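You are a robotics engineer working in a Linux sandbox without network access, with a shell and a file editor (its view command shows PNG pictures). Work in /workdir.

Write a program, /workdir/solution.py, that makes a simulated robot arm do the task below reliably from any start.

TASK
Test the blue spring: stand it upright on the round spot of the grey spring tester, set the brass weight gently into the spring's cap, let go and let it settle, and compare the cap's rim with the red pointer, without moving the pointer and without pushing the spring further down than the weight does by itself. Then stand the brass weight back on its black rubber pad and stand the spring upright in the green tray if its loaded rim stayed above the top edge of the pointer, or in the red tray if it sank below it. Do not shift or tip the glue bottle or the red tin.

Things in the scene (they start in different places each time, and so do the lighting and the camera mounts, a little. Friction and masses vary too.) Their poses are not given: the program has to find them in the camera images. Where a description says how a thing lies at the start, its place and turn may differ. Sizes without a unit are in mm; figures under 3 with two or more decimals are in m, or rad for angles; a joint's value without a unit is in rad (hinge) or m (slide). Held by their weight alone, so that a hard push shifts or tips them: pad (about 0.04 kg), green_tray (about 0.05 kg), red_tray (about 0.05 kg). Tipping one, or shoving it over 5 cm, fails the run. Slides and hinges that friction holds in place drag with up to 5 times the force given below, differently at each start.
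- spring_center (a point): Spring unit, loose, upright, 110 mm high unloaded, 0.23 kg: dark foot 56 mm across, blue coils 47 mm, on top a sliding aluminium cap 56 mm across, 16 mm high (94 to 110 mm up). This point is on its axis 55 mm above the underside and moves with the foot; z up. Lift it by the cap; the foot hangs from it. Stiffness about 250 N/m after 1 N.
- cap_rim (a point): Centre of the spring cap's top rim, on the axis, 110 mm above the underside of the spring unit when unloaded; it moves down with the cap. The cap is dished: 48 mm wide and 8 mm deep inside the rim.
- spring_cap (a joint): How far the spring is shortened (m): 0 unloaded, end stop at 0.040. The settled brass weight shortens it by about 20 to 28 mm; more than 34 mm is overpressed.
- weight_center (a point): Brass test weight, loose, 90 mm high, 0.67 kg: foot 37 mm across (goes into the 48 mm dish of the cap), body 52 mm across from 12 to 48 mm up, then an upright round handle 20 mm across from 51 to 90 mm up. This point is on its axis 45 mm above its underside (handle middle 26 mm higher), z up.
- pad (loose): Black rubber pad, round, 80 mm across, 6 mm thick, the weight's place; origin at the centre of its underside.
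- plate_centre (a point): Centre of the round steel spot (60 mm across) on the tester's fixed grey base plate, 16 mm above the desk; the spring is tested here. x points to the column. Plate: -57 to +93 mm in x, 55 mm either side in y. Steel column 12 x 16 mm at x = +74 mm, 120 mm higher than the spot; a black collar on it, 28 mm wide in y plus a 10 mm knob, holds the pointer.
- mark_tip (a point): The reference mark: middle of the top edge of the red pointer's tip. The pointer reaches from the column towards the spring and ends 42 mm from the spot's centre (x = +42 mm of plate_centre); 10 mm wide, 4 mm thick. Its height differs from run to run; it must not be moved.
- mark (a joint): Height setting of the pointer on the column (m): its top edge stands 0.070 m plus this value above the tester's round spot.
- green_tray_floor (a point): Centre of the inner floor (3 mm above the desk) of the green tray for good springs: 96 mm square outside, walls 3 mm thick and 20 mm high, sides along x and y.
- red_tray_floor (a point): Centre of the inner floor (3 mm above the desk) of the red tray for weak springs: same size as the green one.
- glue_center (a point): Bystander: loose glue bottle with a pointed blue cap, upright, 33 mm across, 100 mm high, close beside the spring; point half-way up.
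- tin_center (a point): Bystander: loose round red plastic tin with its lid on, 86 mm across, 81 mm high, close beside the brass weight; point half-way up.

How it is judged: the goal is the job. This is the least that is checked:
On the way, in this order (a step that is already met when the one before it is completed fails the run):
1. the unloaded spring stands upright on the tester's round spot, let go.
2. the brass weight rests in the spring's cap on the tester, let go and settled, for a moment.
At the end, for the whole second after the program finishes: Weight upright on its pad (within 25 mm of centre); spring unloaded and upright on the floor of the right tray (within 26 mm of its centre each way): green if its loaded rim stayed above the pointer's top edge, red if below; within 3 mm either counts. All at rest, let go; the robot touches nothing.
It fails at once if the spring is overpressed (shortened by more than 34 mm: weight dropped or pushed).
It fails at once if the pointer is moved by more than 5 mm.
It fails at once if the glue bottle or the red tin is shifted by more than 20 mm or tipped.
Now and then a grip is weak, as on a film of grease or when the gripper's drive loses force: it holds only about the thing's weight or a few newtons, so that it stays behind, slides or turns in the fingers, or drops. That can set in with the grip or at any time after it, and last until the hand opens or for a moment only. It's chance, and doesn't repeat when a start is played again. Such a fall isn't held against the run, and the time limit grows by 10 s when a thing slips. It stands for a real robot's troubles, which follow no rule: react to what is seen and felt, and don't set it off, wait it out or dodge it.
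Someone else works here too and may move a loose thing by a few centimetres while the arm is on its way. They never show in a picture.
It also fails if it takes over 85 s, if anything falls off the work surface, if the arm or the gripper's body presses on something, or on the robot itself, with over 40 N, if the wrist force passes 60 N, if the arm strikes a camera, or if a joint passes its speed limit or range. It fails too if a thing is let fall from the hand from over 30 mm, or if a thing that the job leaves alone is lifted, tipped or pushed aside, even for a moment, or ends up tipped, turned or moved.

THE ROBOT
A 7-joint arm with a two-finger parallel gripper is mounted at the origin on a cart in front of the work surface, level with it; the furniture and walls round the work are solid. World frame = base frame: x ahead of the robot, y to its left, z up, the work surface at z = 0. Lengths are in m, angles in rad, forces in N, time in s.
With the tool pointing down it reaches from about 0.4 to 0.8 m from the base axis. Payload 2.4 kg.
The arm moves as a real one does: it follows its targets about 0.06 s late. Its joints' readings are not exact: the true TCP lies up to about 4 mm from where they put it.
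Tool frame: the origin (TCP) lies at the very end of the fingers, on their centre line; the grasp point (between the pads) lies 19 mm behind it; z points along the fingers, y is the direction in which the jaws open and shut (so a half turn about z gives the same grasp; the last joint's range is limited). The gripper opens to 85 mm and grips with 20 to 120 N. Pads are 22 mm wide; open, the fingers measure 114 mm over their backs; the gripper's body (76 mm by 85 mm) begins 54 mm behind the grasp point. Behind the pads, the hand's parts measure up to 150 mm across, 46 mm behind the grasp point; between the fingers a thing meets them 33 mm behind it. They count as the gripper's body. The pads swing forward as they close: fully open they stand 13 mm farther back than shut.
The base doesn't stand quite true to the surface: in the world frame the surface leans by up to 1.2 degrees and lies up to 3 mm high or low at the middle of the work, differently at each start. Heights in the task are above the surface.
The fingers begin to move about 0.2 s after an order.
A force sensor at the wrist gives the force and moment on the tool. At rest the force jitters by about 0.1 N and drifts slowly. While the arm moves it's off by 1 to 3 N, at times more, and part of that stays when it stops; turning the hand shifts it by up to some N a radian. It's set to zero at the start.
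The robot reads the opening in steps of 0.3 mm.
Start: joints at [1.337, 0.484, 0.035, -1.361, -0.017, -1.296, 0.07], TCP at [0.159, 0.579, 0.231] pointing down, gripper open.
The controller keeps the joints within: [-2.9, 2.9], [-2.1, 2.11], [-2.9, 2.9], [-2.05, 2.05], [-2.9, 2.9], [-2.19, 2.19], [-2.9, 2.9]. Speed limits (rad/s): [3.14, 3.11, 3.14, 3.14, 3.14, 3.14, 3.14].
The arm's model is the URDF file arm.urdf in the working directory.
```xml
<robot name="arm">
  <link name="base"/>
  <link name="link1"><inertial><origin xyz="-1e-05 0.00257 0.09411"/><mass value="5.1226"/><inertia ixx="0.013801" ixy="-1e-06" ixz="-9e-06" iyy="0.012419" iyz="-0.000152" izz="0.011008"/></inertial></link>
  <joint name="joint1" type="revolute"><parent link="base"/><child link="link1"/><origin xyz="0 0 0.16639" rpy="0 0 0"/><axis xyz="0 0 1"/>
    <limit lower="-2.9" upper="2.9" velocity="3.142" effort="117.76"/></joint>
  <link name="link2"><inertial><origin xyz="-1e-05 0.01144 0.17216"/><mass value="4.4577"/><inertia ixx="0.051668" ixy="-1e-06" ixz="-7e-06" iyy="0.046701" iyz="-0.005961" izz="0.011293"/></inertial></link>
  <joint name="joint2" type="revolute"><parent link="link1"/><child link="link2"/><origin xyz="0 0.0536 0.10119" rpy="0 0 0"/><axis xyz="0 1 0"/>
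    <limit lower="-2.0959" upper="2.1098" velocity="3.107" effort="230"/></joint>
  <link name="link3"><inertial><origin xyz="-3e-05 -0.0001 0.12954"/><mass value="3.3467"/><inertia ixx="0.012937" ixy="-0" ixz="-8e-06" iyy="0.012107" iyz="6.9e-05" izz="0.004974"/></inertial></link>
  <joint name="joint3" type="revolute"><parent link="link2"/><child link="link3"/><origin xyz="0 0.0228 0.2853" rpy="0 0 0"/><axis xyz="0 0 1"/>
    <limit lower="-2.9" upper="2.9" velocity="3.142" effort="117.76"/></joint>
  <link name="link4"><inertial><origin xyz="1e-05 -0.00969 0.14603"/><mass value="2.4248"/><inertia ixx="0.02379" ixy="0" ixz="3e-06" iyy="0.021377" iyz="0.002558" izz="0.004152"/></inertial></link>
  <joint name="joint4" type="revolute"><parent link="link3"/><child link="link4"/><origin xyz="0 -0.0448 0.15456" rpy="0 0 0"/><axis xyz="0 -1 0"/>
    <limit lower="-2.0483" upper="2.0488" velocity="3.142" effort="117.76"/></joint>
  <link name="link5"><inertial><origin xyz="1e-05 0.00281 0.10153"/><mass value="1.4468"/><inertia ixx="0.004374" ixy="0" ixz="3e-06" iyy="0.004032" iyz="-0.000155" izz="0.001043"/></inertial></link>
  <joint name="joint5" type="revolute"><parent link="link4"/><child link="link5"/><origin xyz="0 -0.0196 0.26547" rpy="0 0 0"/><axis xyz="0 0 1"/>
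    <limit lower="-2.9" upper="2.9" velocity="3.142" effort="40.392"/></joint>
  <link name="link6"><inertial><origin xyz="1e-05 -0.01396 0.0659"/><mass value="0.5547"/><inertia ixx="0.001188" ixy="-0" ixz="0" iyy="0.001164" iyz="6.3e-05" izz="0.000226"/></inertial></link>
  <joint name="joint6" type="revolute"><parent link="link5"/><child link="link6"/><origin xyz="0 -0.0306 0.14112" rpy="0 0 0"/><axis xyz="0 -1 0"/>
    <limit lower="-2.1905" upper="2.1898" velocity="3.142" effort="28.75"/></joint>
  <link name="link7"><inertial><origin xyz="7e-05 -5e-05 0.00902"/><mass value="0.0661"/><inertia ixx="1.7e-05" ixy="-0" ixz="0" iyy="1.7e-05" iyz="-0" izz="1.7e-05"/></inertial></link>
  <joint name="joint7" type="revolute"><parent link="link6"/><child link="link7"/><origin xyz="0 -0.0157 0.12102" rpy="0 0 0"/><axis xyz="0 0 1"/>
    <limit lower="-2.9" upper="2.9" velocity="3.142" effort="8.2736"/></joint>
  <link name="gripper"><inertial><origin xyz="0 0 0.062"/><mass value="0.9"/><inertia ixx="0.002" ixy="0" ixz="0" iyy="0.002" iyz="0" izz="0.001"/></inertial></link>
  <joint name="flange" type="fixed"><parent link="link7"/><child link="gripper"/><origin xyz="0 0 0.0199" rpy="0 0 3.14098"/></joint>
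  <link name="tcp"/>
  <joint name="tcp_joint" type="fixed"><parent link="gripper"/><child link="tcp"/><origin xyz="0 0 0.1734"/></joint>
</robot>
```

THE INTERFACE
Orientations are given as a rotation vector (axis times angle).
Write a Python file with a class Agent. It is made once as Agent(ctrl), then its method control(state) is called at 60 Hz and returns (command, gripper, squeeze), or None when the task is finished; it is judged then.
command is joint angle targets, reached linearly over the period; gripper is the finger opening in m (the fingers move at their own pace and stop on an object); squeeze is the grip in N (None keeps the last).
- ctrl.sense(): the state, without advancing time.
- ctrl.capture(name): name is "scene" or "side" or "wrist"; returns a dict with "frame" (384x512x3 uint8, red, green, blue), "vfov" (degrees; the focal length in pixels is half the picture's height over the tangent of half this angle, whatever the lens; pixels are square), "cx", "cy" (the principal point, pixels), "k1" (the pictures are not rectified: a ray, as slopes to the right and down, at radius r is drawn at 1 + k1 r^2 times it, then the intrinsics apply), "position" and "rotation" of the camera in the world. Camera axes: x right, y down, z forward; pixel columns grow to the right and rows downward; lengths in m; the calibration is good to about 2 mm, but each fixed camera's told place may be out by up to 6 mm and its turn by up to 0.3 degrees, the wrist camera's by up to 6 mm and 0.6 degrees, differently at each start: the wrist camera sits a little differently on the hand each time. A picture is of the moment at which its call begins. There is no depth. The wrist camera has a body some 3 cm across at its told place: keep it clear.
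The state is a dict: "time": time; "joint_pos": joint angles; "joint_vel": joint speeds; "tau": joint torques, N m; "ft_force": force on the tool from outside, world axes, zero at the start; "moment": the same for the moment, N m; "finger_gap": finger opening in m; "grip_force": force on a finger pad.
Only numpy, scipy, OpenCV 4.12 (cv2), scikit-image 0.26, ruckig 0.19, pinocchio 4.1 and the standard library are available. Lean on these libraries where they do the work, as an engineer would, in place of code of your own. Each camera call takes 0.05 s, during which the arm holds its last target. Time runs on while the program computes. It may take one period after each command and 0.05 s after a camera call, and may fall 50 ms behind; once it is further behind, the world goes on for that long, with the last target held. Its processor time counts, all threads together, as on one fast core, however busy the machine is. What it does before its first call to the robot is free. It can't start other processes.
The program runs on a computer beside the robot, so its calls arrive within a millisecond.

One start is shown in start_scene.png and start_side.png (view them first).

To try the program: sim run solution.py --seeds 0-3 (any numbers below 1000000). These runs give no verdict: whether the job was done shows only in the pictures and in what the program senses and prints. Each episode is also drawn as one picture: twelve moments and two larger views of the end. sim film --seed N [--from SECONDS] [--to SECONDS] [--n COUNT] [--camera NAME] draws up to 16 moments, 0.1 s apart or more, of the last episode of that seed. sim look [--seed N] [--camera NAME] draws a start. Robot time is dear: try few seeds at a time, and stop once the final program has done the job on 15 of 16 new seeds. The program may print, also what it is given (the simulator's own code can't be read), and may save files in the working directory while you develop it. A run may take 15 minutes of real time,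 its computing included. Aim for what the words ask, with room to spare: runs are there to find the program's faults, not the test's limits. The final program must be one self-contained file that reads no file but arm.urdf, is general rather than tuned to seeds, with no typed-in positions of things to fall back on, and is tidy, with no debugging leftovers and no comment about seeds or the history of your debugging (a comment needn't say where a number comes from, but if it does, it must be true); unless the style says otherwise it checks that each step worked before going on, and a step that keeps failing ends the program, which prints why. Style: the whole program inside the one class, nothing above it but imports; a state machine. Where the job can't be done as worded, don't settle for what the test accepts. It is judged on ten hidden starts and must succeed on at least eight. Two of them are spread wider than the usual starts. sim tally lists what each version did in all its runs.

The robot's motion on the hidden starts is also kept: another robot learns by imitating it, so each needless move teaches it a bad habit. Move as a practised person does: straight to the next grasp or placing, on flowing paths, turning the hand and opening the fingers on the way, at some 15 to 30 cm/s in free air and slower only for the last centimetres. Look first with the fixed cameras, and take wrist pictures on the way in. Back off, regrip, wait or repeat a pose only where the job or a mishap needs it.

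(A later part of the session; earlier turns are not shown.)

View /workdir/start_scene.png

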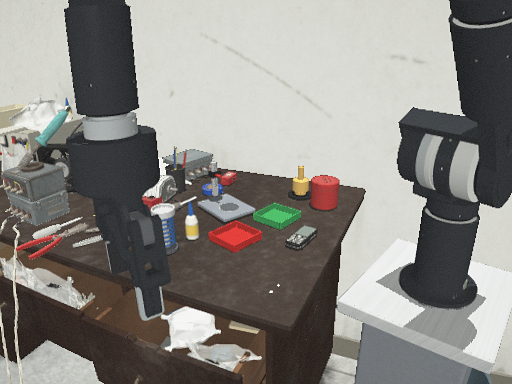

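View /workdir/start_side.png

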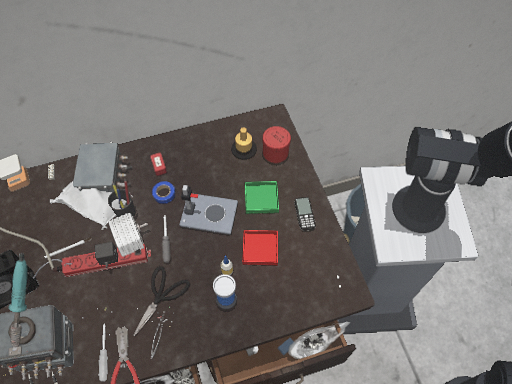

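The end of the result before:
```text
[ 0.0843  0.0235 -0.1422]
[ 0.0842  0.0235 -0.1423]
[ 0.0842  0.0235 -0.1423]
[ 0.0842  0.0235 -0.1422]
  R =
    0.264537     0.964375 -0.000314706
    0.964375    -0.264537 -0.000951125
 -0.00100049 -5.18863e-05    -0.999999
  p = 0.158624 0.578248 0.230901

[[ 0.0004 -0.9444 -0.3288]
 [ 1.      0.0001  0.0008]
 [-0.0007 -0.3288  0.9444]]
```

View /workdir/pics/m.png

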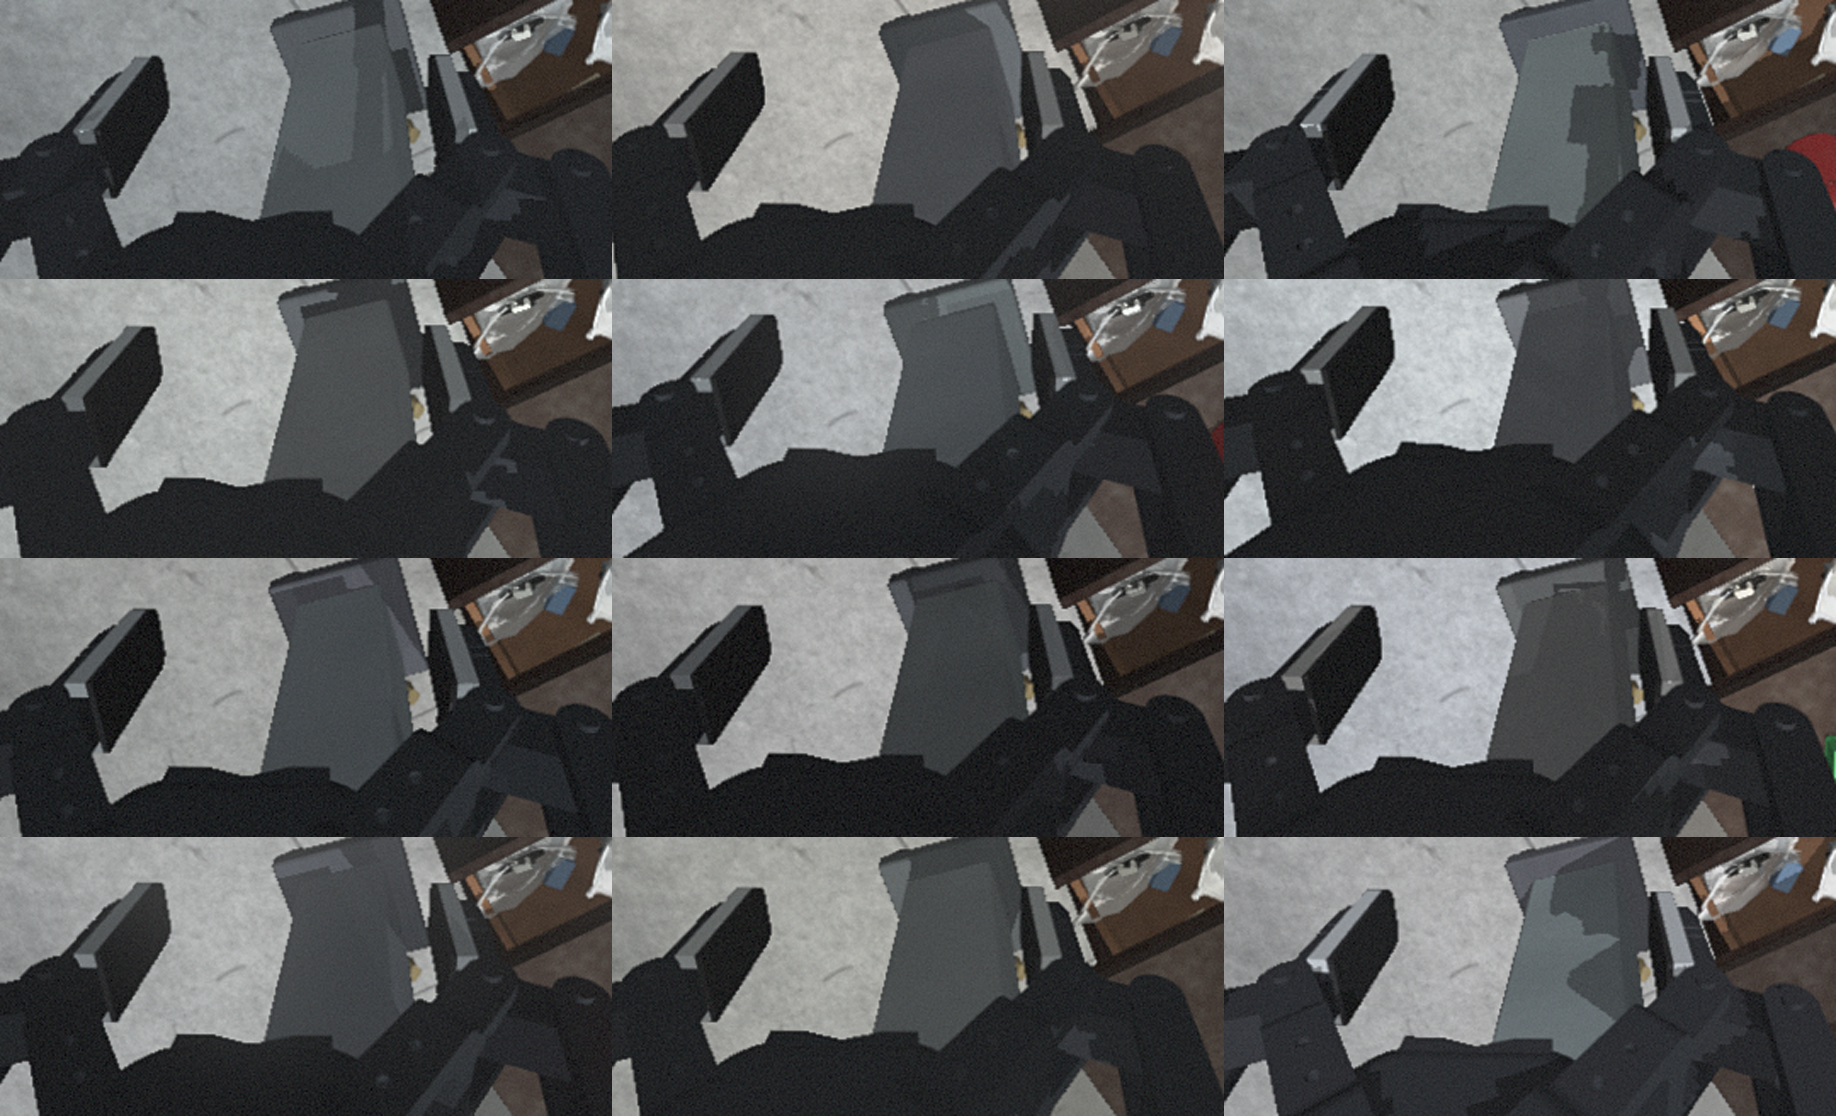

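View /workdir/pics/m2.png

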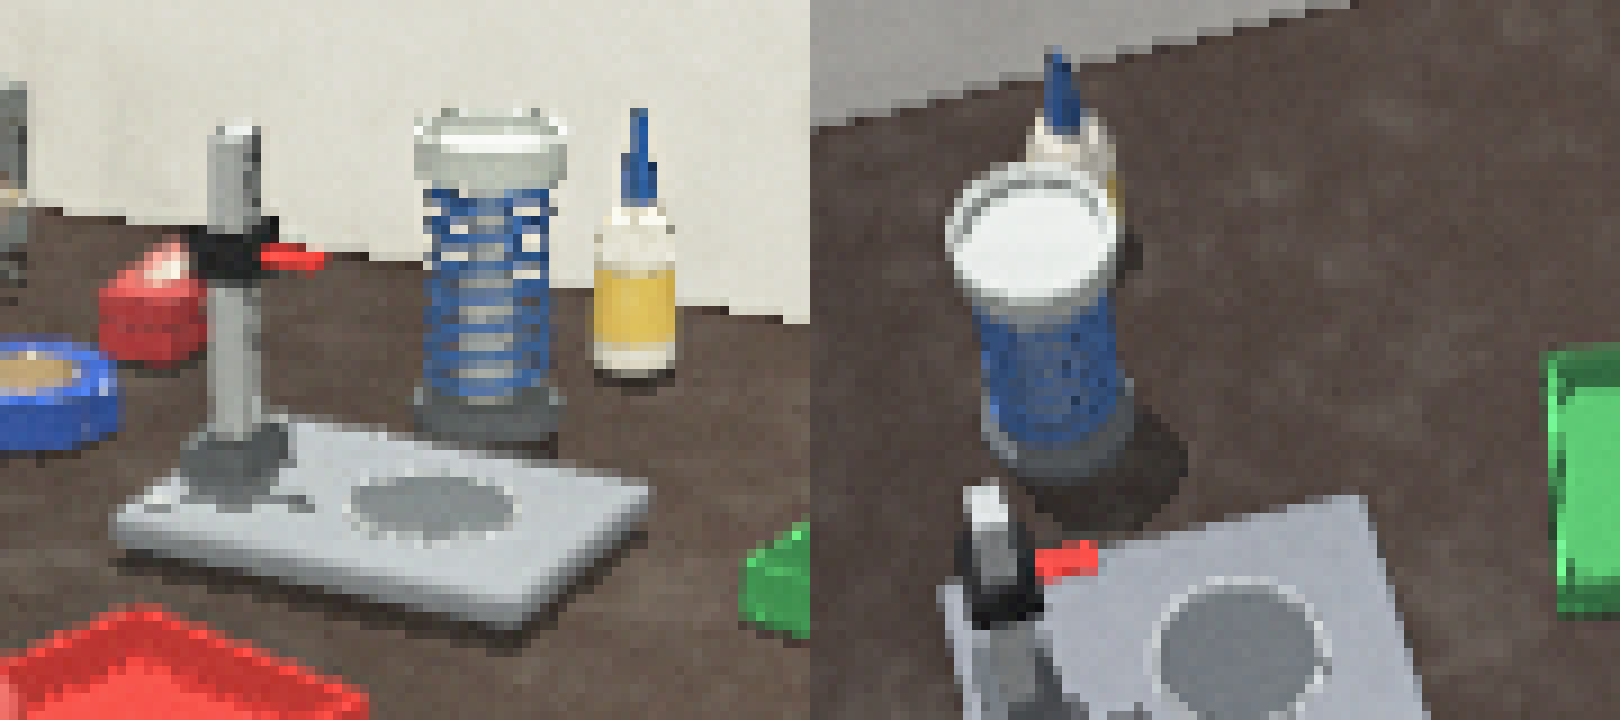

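```bash
cd /workdir; cat > dev/feat.py <<'E'
import pickle,numpy as np,cv2
D=[pickle.load(open(f'data/s{i}.pkl','rb')) for i in range(12)]
def px(i,X,Y):
    k=i%6; x=int((X-576*(k%3))/2.4+130); y=int((Y-600*(k//3))/2.4+95)
    return D[i]['side']['frame'][y-1:y+2,x-1:x+2].reshape(-1,3).mean(0).round()
for n,l in dict(tray=[(0,340,212),(1,838,352),(4,920,850),(11,1490,760),(10,878,812),(7,800,412)],tin=[(0,340,112),(1,875,465),(4,975,1075),(11,1497,672),(10,890,1062),(9,295,655)],tinside=[(0,340,138),(11,1497,697),(9,295,685)],
 brass=[(0,255,100),(1,770,455),(11,1410,660),(10,788,1085),(2,1500,465),(0,262,115)],pad=[(0,262,130),(1,785,487),(11,1420,688),(10,800,1115)],desk=[(0,300,450),(1,1000,420),(11,1400,950),(10,760,980),(5,1500,720)],shadow=[(11,1555,1010),(11,1545,660),(2,1595,410)],
 plate=[(0,240,270),(1,845,235),(11,1410,840),(10,810,925),(7,895,340)],spot=[(0,218,240),(1,812,222),(11,1392,805),(10,780,893),(7,868,310)],cap=[(0,230,533),(11,1502,1030),(10,790,737)],blue=[(1,760,150),(11,1500,1065),(10,790,775)],wall=[(0,100,30),(11,1650,680)]).items():
    print(n,[tuple(int(v) for v in px(*a)) for a in l])
E
python dev/feat.py; python -c "
import ruckig;print([a for a in dir(ruckig) if a[0]!='_'])"
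```

```text
tray [(219, 65, 63), (242, 84, 79), (231, 74, 71), (208, 70, 66), (222, 83, 79), (247, 101, 96)]
tin [(195, 94, 92), (219, 105, 100), (211, 98, 95), (192, 93, 91), (203, 102, 95), (233, 120, 117)]
tinside [(120, 48, 48), (153, 69, 68), (109, 54, 53)]
brass [(224, 195, 119), (235, 198, 122), (222, 188, 118), (198, 165, 100), (244, 224, 139), (142, 121, 76)]
pad [(51, 52, 53), (39, 39, 40), (70, 65, 64), (96, 78, 58)]
desk [(71, 63, 59), (88, 76, 70), (71, 65, 60), (84, 74, 69), (101, 86, 78)]
shadow [(64, 59, 56), (69, 62, 60), (50, 45, 42)]
plate [(161, 171, 177), (172, 176, 185), (158, 171, 176), (168, 173, 175), (210, 219, 223)]
spot [(98, 102, 107), (118, 123, 128), (104, 107, 113), (117, 119, 120), (123, 127, 135)]
cap [(233, 234, 236), (224, 226, 227), (237, 238, 239)]
blue [(71, 90, 120), (90, 125, 189), (80, 91, 120)]
wall [(157, 159, 159), (183, 184, 183)]
Traceback (most recent call last):
  File "<string>", line 2, in <module>
    import ruckig;print([a for a in dir(ruckig) if a[0]!='_'])
    ^^^^^^^^^^^^^
ImportError: libstdc++.so.6: cannot open shared object file: No such file or directory
```

```bash
cd /workdir; python -c "
import numpy, ruckig;print([a for a in dir(ruckig) if a[0]!='_'])"; python -c "
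import cv2,pinocchio, ruckig;print([a for a in dir(ruckig) if a[0]!='_'])"; which python; cat $(which python) | head -c 300 | strings | head -5; cat > dev/t.py <<'E'
import ruckig
class Agent:
    def __init__(s, ctrl): pass
    def control(s, st):
        print(ruckig.Ruckig(3,0.01)); return None
E
sim run dev/t.py --seeds 0
```

```text
['Bound', 'BrakeProfile', 'Continuous', 'ControlInterface', 'Discrete', 'DurationDiscretization', 'Error', 'ErrorExecutionTimeCalculation', 'ErrorInvalidInput', 'ErrorPositionalLimits', 'ErrorSynchronizationCalculation', 'Finished', 'InputParameter', 'No', 'OutputParameter', 'Phase', 'Position', 'Profile', 'Result', 'Ruckig', 'RuckigError', 'Synchronization', 'Time', 'TimeIfNecessary', 'Trajectory', 'Velocity', 'Working']
['Bound', 'BrakeProfile', 'Continuous', 'ControlInterface', 'Discrete', 'DurationDiscretization', 'Error', 'ErrorExecutionTimeCalculation', 'ErrorInvalidInput', 'ErrorPositionalLimits', 'ErrorSynchronizationCalculation', 'Finished', 'InputParameter', 'No', 'OutputParameter', 'Phase', 'Position', 'Profile', 'Result', 'Ruckig', 'RuckigError', 'Synchronization', 'Time', 'TimeIfNecessary', 'Trajectory', 'Velocity', 'Working']
/bin/python
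seed 0: ran (1.3 s)
  peaks (forces smoothed over 0.04 s; joint_speed as a share of its limit): {'wrist_N': 0.03, 'joint_speed': 0.0}
  printed:
    <ruckig.Ruckig object at 0x562e5851d220>
1 run
bash: strings: command not found
```

```bash
cd /workdir; cat > dev/vis.py <<'E'
from types import SimpleNamespace as NS
import numpy as np, cv2
from scipy.spatial.transform import Rotation
class Vis:
    def __init__(self):
        cyl, box = self.cylinder, self.box
        tray = box((-.048,.048),(-.048,.048),(0,.020))
        self.shapes = {
         'spring': [(cyl(.0235,.012,.094),'blue'),(cyl(.028,.094,.110),'light')],
         'weight': [(cyl(.026,.012,.048),'brass'),(cyl(.010,.051,.090),'brass')],
         'tin': [(cyl(.043,0,.081),'red')],
         'glue': [(cyl(.0165,.010,.045),'brass'),(np.vstack([cyl(.0165,.045,.055),cyl(.008,.068,.068)]),'light'),(np.vstack([cyl(.006,.068,.080),cyl(.002,.1,.1)]),'blue')],
         'red tray': [(tray,'red')], 'green tray': [(tray,'green')],
         'tester': [(box((-.057,.093),(-.055,.055),(.004,.016)),'light'),(cyl(.03,.016,.016),'dull')],
         'spot': [(cyl(.053,.016,.016),'light'),(cyl(.03,.016,.016),'dull')],
        }
    @staticmethod
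    def cylinder(r, z0, z1):
        a = np.linspace(0, 2*np.pi, 48, endpoint=False)
        return np.vstack([np.c_[r*np.cos(a), r*np.sin(a), np.full(48, z)] for z in {z0, z1}])
    @staticmethod
    def box(xs, ys, zs):
        return np.array([(x,y,z) for x in xs for y in ys for z in zs], float)
    def view(self, shot):
        rgb = shot['frame'].astype(np.float32)+1
        return NS(rgb=rgb, f=rgb.shape[0]/2/np.tan(np.radians(shot['vfov'])/2), c=np.array([shot['cx'],shot['cy']]), k1=shot['k1'],
                  p=np.array(shot['position']), R=Rotation.from_rotvec(shot['rotation']).as_matrix(), maps={})
    @staticmethod
    def project(v, pts):
        q = (pts - v.p) @ v.R
        s = q[...,:2]/np.maximum(q[...,2:],1e-3)
        r2 = np.minimum((s*s).sum(-1,keepdims=True),2.)
        return v.c + v.f*s*(1+v.k1*r2)
    @staticmethod
    def on_plane(v, px, z):
        d = (np.asarray(px,float)-v.c)/v.f; s=d
        for _ in range(6): s = d/(1+v.k1*(s*s).sum(-1,keepdims=True))
        ray = np.concatenate([s,np.ones_like(s[...,:1])],-1) @ v.R.T
        return v.p + ray*(z-v.p[2])/ray[...,2:]
    @staticmethod
    def colour(v, name):
        if name not in v.maps:
            r,g,b = cv2.split(v.rgb)
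            if name=='red': m=((r-np.maximum(g,b))/(r+10)-.22)/.2
            elif name=='green': m=((g-np.maximum(r,b))/(g+10)-.05)/.2
            elif name=='blue': m=((b-r)/(b+10)-.12)/.15
            elif name=='brass': m=((np.minimum(r,g)-b)/(g+10)-.12)/.18
            elif name=='light': m=(np.minimum(np.minimum(r,g),b)-95)/70
            elif name=='dull': m=(170-g)/45*(b>=r-4)
            v.maps[name]=np.clip(m,0,1)
        return v.maps[name]
    def match(self, v, name, p, R, reach):
        parts=[(self.project(v,pts@R.T+p),c) for pts,c in self.shapes[name]]
        scale=v.f/np.linalg.norm(p-v.p)
        rim=max(2,int(round(.008*scale))); w=int(reach*scale)
        allp=np.vstack([a for a,_ in parts]); lo=np.floor(allp.min(0)).astype(int)-rim-1; size=np.ceil(allp.max(0)).astype(int)+rim+2-lo
        label=np.zeros(size[::-1],np.uint8)
        names=list(dict.fromkeys(c for _,c in parts))
        for a,c in parts:
            cv2.fillConvexPoly(label,cv2.convexHull(np.round((a-lo)*16).astype(np.int32)),names.index(c)+1,shift=4)
        score=0
        for i,c in enumerate(names):
            inside=(label==i+1).astype(np.float32)
            ring=cv2.dilate(inside,cv2.getStructuringElement(cv2.MORPH_ELLIPSE,(2*rim+1,)*2))-inside
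            T=inside/max(inside.sum(),1)-.6*ring/max(ring.sum(),1)
            win=cv2.warpAffine(self.colour(v,c),np.float32([[1,0,w-lo[0]],[0,1,w-lo[1]]]),tuple(size+2*w),flags=cv2.INTER_NEAREST)
            score=score+np.sqrt(np.maximum(cv2.matchTemplate(win,T,cv2.TM_CCORR),0))/len(names)
        _,best,_,at=cv2.minMaxLoc(score)
        mid=p+R@self.shapes[name][-1][0].mean(0)
        return best**2, p+self.on_plane(v,self.project(v,mid)+at-w,mid[2])-mid
    @staticmethod
    def turn(a): return Rotation.from_rotvec([0,0,a]).as_matrix()
    def search(self,v,name,yaws=(0,),first=None):
        out=[]
        for r in (.45,.6,.75):
            for a in np.linspace(-.8,.8,7):
                out.append(self.match(v,first or name,np.array([r*np.cos(a),r*np.sin(a),0]),np.eye(3),.10))
        out.sort(key=lambda o:-o[0]); c=[]
        for s,p in out:
            if len(c)<3 and all(np.linalg.norm(p-q)>.04 for q in c): c.append(p)
        return sorted([max([(*self.match(v,name,p,self.turn(y),.02),y) for y in yaws],key=lambda o:o[0]) for p in c],key=lambda o:-o[0])
    def draw(self,img,v,name,p,R,k,col=(0,255,255)):
        for pts,c in self.shapes[name]:
            a=(self.project(v,pts@R.T+p)+.5)*k-.5
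            cv2.polylines(img,[cv2.convexHull(np.round(a*16).astype(np.int32))],True,col,1,cv2.LINE_AA,4)
if __name__=='__main__':
    import pickle,time
    np.set_printoptions(precision=3,suppress=True); cv2.setNumThreads(1)
    V=Vis(); t=[]
    for i in range(12):
        d=pickle.load(open(f'data/s{i}.pkl','rb')); t0=time.time(); v=V.view(d['side']); res={}
        ty=np.radians(np.arange(-40,45,10))
        for n,y,f in (('spring',(0,),None),('weight',(0,),None),('tin',(0,),None),('red tray',ty,None),('green tray',ty,None),('tester',np.radians(np.arange(-180,180,6)),'spot')):
            res[n]=V.search(v,n,y,f)
        res['glue']=[(*V.match(v,'glue',res['spring'][0][1],np.eye(3),.13),0)]
        print(i,round(time.time()-t0,2))
        img=cv2.resize(d['side']['frame'][:,:,::-1],None,fx=2.4,fy=2.4)
        for n,r in res.items():
            print('   ',n,r[0][1][:2],'r %.3f'%np.linalg.norm(r[0][1]),round(np.degrees(r[0][2])),np.array([a[0] for a in r]))
            V.draw(img,v,n,r[0][1],V.turn(r[0][2]),2.4)
        t.append(img[228:828,312:888])
    cv2.imwrite('pics/m.png',np.vstack([np.hstack(t[i:i+4]) for i in (0,4,8)]))
E
python dev/vis.py
```

View /workdir/pics/m.png

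```text
0 0.55
    spring [0.553 0.325] r 0.641 0 [0.904 0.208 0.181]
    weight [ 0.526 -0.27 ] r 0.591 0 [0.916 0.6   0.208]
    tin [ 0.43  -0.245] r 0.495 0 [0.867 0.694 0.506]
    red tray [ 0.431 -0.108] r 0.445 0 [0.904 0.685 0.509]
    green tray [0.464 0.109] r 0.477 0 [0.947 0.001 0.001]
    tester [ 0.579 -0.063] r 0.583 -18 [0.688 0.467 0.44 ]
    glue [0.635 0.342] r 0.721 0 [0.674]
1 0.5
    spring [ 0.624 -0.207] r 0.657 0 [0.811 0.252 0.203]
    weight [0.589 0.217] r 0.628 0 [0.926 0.178 0.152]
    tin [0.489 0.22 ] r 0.536 0 [0.891 0.698 0.232]
    red tray [0.526 0.085] r 0.533 0 [0.946 0.748 0.263]
    green tray [ 0.404 -0.166] r 0.436 0 [0.967 0.678 0.545]
    tester [ 0.558 -0.096] r 0.566 12 [0.637 0.474 0.42 ]
    glue [ 0.619 -0.28 ] r 0.680 0 [0.365]
2 0.5
    spring [ 0.649 -0.289] r 0.710 0 [0.671 0.247 0.211]
    weight [0.446 0.249] r 0.511 0 [0.928 0.201 0.177]
    tin [0.347 0.255] r 0.431 0 [0.895 0.706 0.237]
    red tray [0.579 0.187] r 0.608 0 [0.963 0.749 0.542]
    green tray [ 0.397 -0.165] r 0.430 0 [0.92  0.653 0.554]
    tester [ 0.518 -0.106] r 0.529 -6 [0.672 0.471 0.288]
    glue [ 0.575 -0.314] r 0.655 0 [0.643]
3 0.49
    spring [0.585 0.339] r 0.676 0 [0.848 0.19  0.15 ]
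    weight [ 0.654 -0.263] r 0.704 0 [0.929 0.203 0.194]
    tin [ 0.555 -0.294] r 0.628 0 [0.855 0.698 0.234]
    red tray [ 0.449 -0.17 ] r 0.480 0 [0.967 0.686 0.543]
    green tray [ 0.448 -0.027] r 0.449 0 [0.95  0.442 0.27 ]
    tester [ 0.589 -0.129] r 0.603 0 [0.712 0.469 0.409]
    glue [0.604 0.262] r 0.658 0 [0.624]
4 0.6
    spring [ 0.567 -0.215] r 0.606 0 [0.789 0.188 0.161]
    weight [0.478 0.245] r 0.537 0 [0.916 0.225 0.217]
    tin [0.379 0.218] r 0.437 0 [0.88  0.716 0.402]
    red tray [ 0.445 -0.072] r 0.451 0 [0.937 0.746 0.442]
    green tray [0.438 0.066] r 0.443 10 [0.904 0.523 0.477]
    tester [ 0.597 -0.   ] r 0.597 -12 [0.702 0.43  0.413]
    glue [ 0.495 -0.171] r 0.524 0 [0.663]
5 0.73
    spring [ 0.525 -0.256] r 0.584 0 [0.798 0.255 0.229]
    weight [0.638 0.248] r 0.684 0 [0.94  0.235 0.202]
    tin [0.535 0.264] r 0.597 0 [0.912 0.712 0.427]
    red tray [ 0.474 -0.066] r 0.478 0 [0.958 0.755 0.544]
    green tray [0.44 0.16] r 0.468 -10 [0.915 0.581 0.563]
    tester [0.576 0.083] r 0.582 -6 [0.633 0.48  0.454]
    glue [ 0.486 -0.183] r 0.520 0 [0.668]
6 0.72
    spring [0.626 0.298] r 0.693 0 [0.921 0.188 0.181]
    weight [ 0.458 -0.232] r 0.513 0 [0.903 0.173 0.161]
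    tin [ 0.363 -0.208] r 0.419 0 [0.885 0.695 0.237]
    red tray [0.412 0.124] r 0.430 -10 [0.93  0.693 0.273]
    green tray [ 0.441 -0.087] r 0.449 0 [0.936 0.381 0.002]
    tester [0.558 0.061] r 0.561 0 [0.675 0.473 0.308]
    glue [0.697 0.331] r 0.771 0 [0.635]
7 0.53
    spring [0.653 0.278] r 0.710 0 [0.875 0.228 0.224]
    weight [ 0.631 -0.267] r 0.685 0 [0.941 0.21  0.197]
    tin [ 0.533 -0.239] r 0.584 0 [0.863 0.696 0.22 ]
    red tray [0.565 0.161] r 0.587 0 [0.939 0.695 0.581]
    green tray [ 0.433 -0.14 ] r 0.455 0 [0.908 0.573 0.527]
    tester [0.492 0.036] r 0.493 -6 [0.649 0.473 0.356]
    glue [0.61  0.349] r 0.703 0 [0.684]
8 0.5
    spring [0.558 0.208] r 0.596 0 [0.852 0.196 0.177]
    weight [ 0.593 -0.305] r 0.667 0 [0.872 0.289 0.239]
    tin [ 0.495 -0.276] r 0.567 0 [0.886 0.664 0.207]
    red tray [ 0.493 -0.153] r 0.516 0 [0.903 0.683 0.236]
    green tray [0.391 0.159] r 0.422 -10 [0.903 0.573 0.429]
    tester [0.497 0.012] r 0.497 12 [0.671 0.452 0.351]
    glue [0.546 0.292] r 0.619 0 [0.628]
9 0.48
    spring [0.538 0.258] r 0.597 0 [0.825 0.219 0.183]
    weight [ 0.625 -0.269] r 0.681 0 [0.864 0.172 0.148]
    tin [ 0.523 -0.297] r 0.601 0 [0.837 0.698 0.481]
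    red tray [0.412 0.159] r 0.442 -10 [0.925 0.681 0.661]
    green tray [ 0.404 -0.152] r 0.432 -10 [0.915 0.608 0.253]
    tester [ 0.575 -0.081] r 0.580 6 [0.642 0.476 0.406]
    glue [0.484 0.322] r 0.581 0 [0.559]
10 0.49
    spring [ 0.586 -0.133] r 0.601 0 [0.813 0.178 0.176]
    weight [0.558 0.275] r 0.622 0 [0.92  0.141 0.14 ]
    tin [0.461 0.241] r 0.520 0 [0.87  0.713 0.54 ]
    red tray [ 0.476 -0.089] r 0.485 0 [0.94  0.742 0.248]
    green tray [0.439 0.086] r 0.447 0 [0.935 0.565 0.001]
    tester [0.593 0.036] r 0.594 -6 [0.656 0.443 0.428]
    glue [ 0.658 -0.16 ] r 0.677 0 [0.659]
11 0.53
    spring [0.437 0.235] r 0.496 0 [0.896 0.177 0.175]
    weight [ 0.542 -0.312] r 0.625 0 [0.833 0.119 0.108]
    tin [ 0.444 -0.291] r 0.531 0 [0.872 0.678 0.221]
    red tray [ 0.453 -0.166] r 0.482 0 [0.941 0.679 0.548]
    green tray [ 0.459 -0.023] r 0.460 10 [0.918 0.555 0.358]
    tester [ 0.569 -0.087] r 0.576 -12 [0.634 0.468 0.379]
    glue [0.515 0.229] r 0.564 0 [0.662]
```

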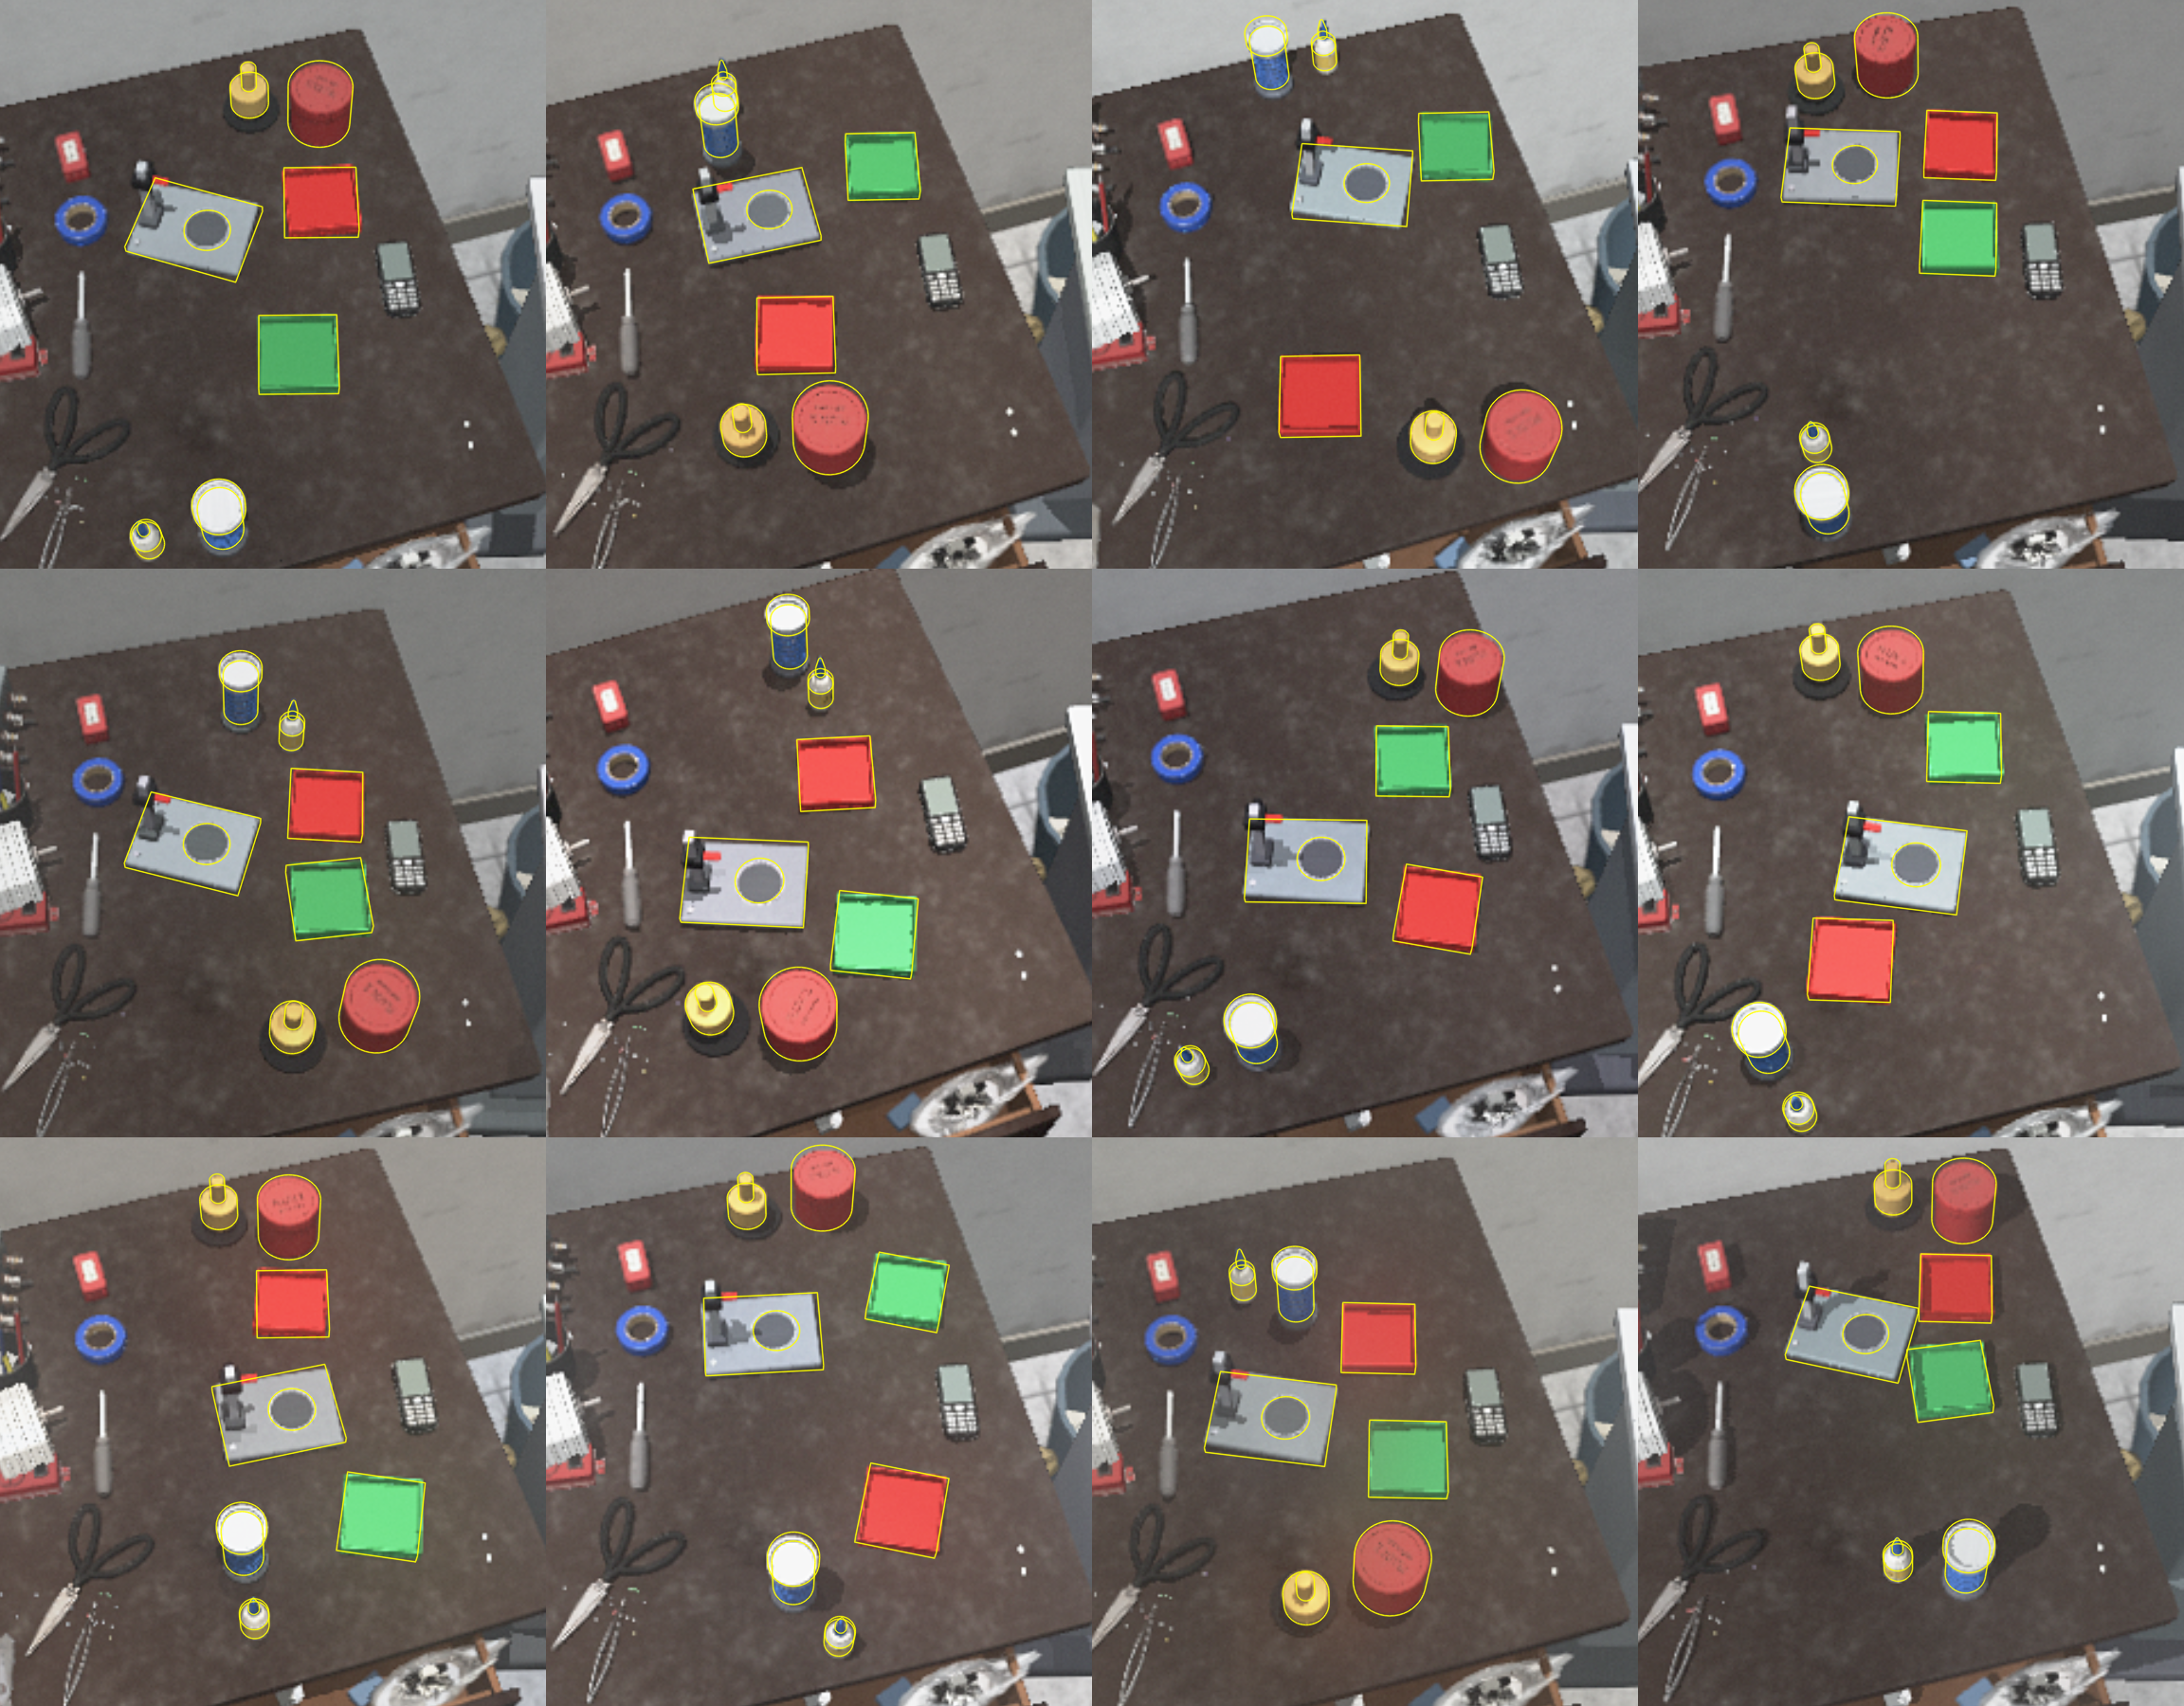

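```bash
cd /workdir; cat > dev/z.py <<'E'
import pickle,numpy as np,cv2
D=[pickle.load(open(f'data/s{i}.pkl','rb')) for i in range(12)]
g=lambda a:np.clip(a.astype(float)*1.6,0,255).astype(np.uint8)
r=[np.hstack([cv2.resize(g(D[i]['wrist']['frame'][240:350,x:x+90,::-1]),None,fx=7,fy=7,interpolation=cv2.INTER_NEAREST) for x in (65,270)]) for i in (1,6)]
cv2.imwrite('pics/m.png',np.vstack(r))
E
python dev/z.py
```

View /workdir/pics/m.png

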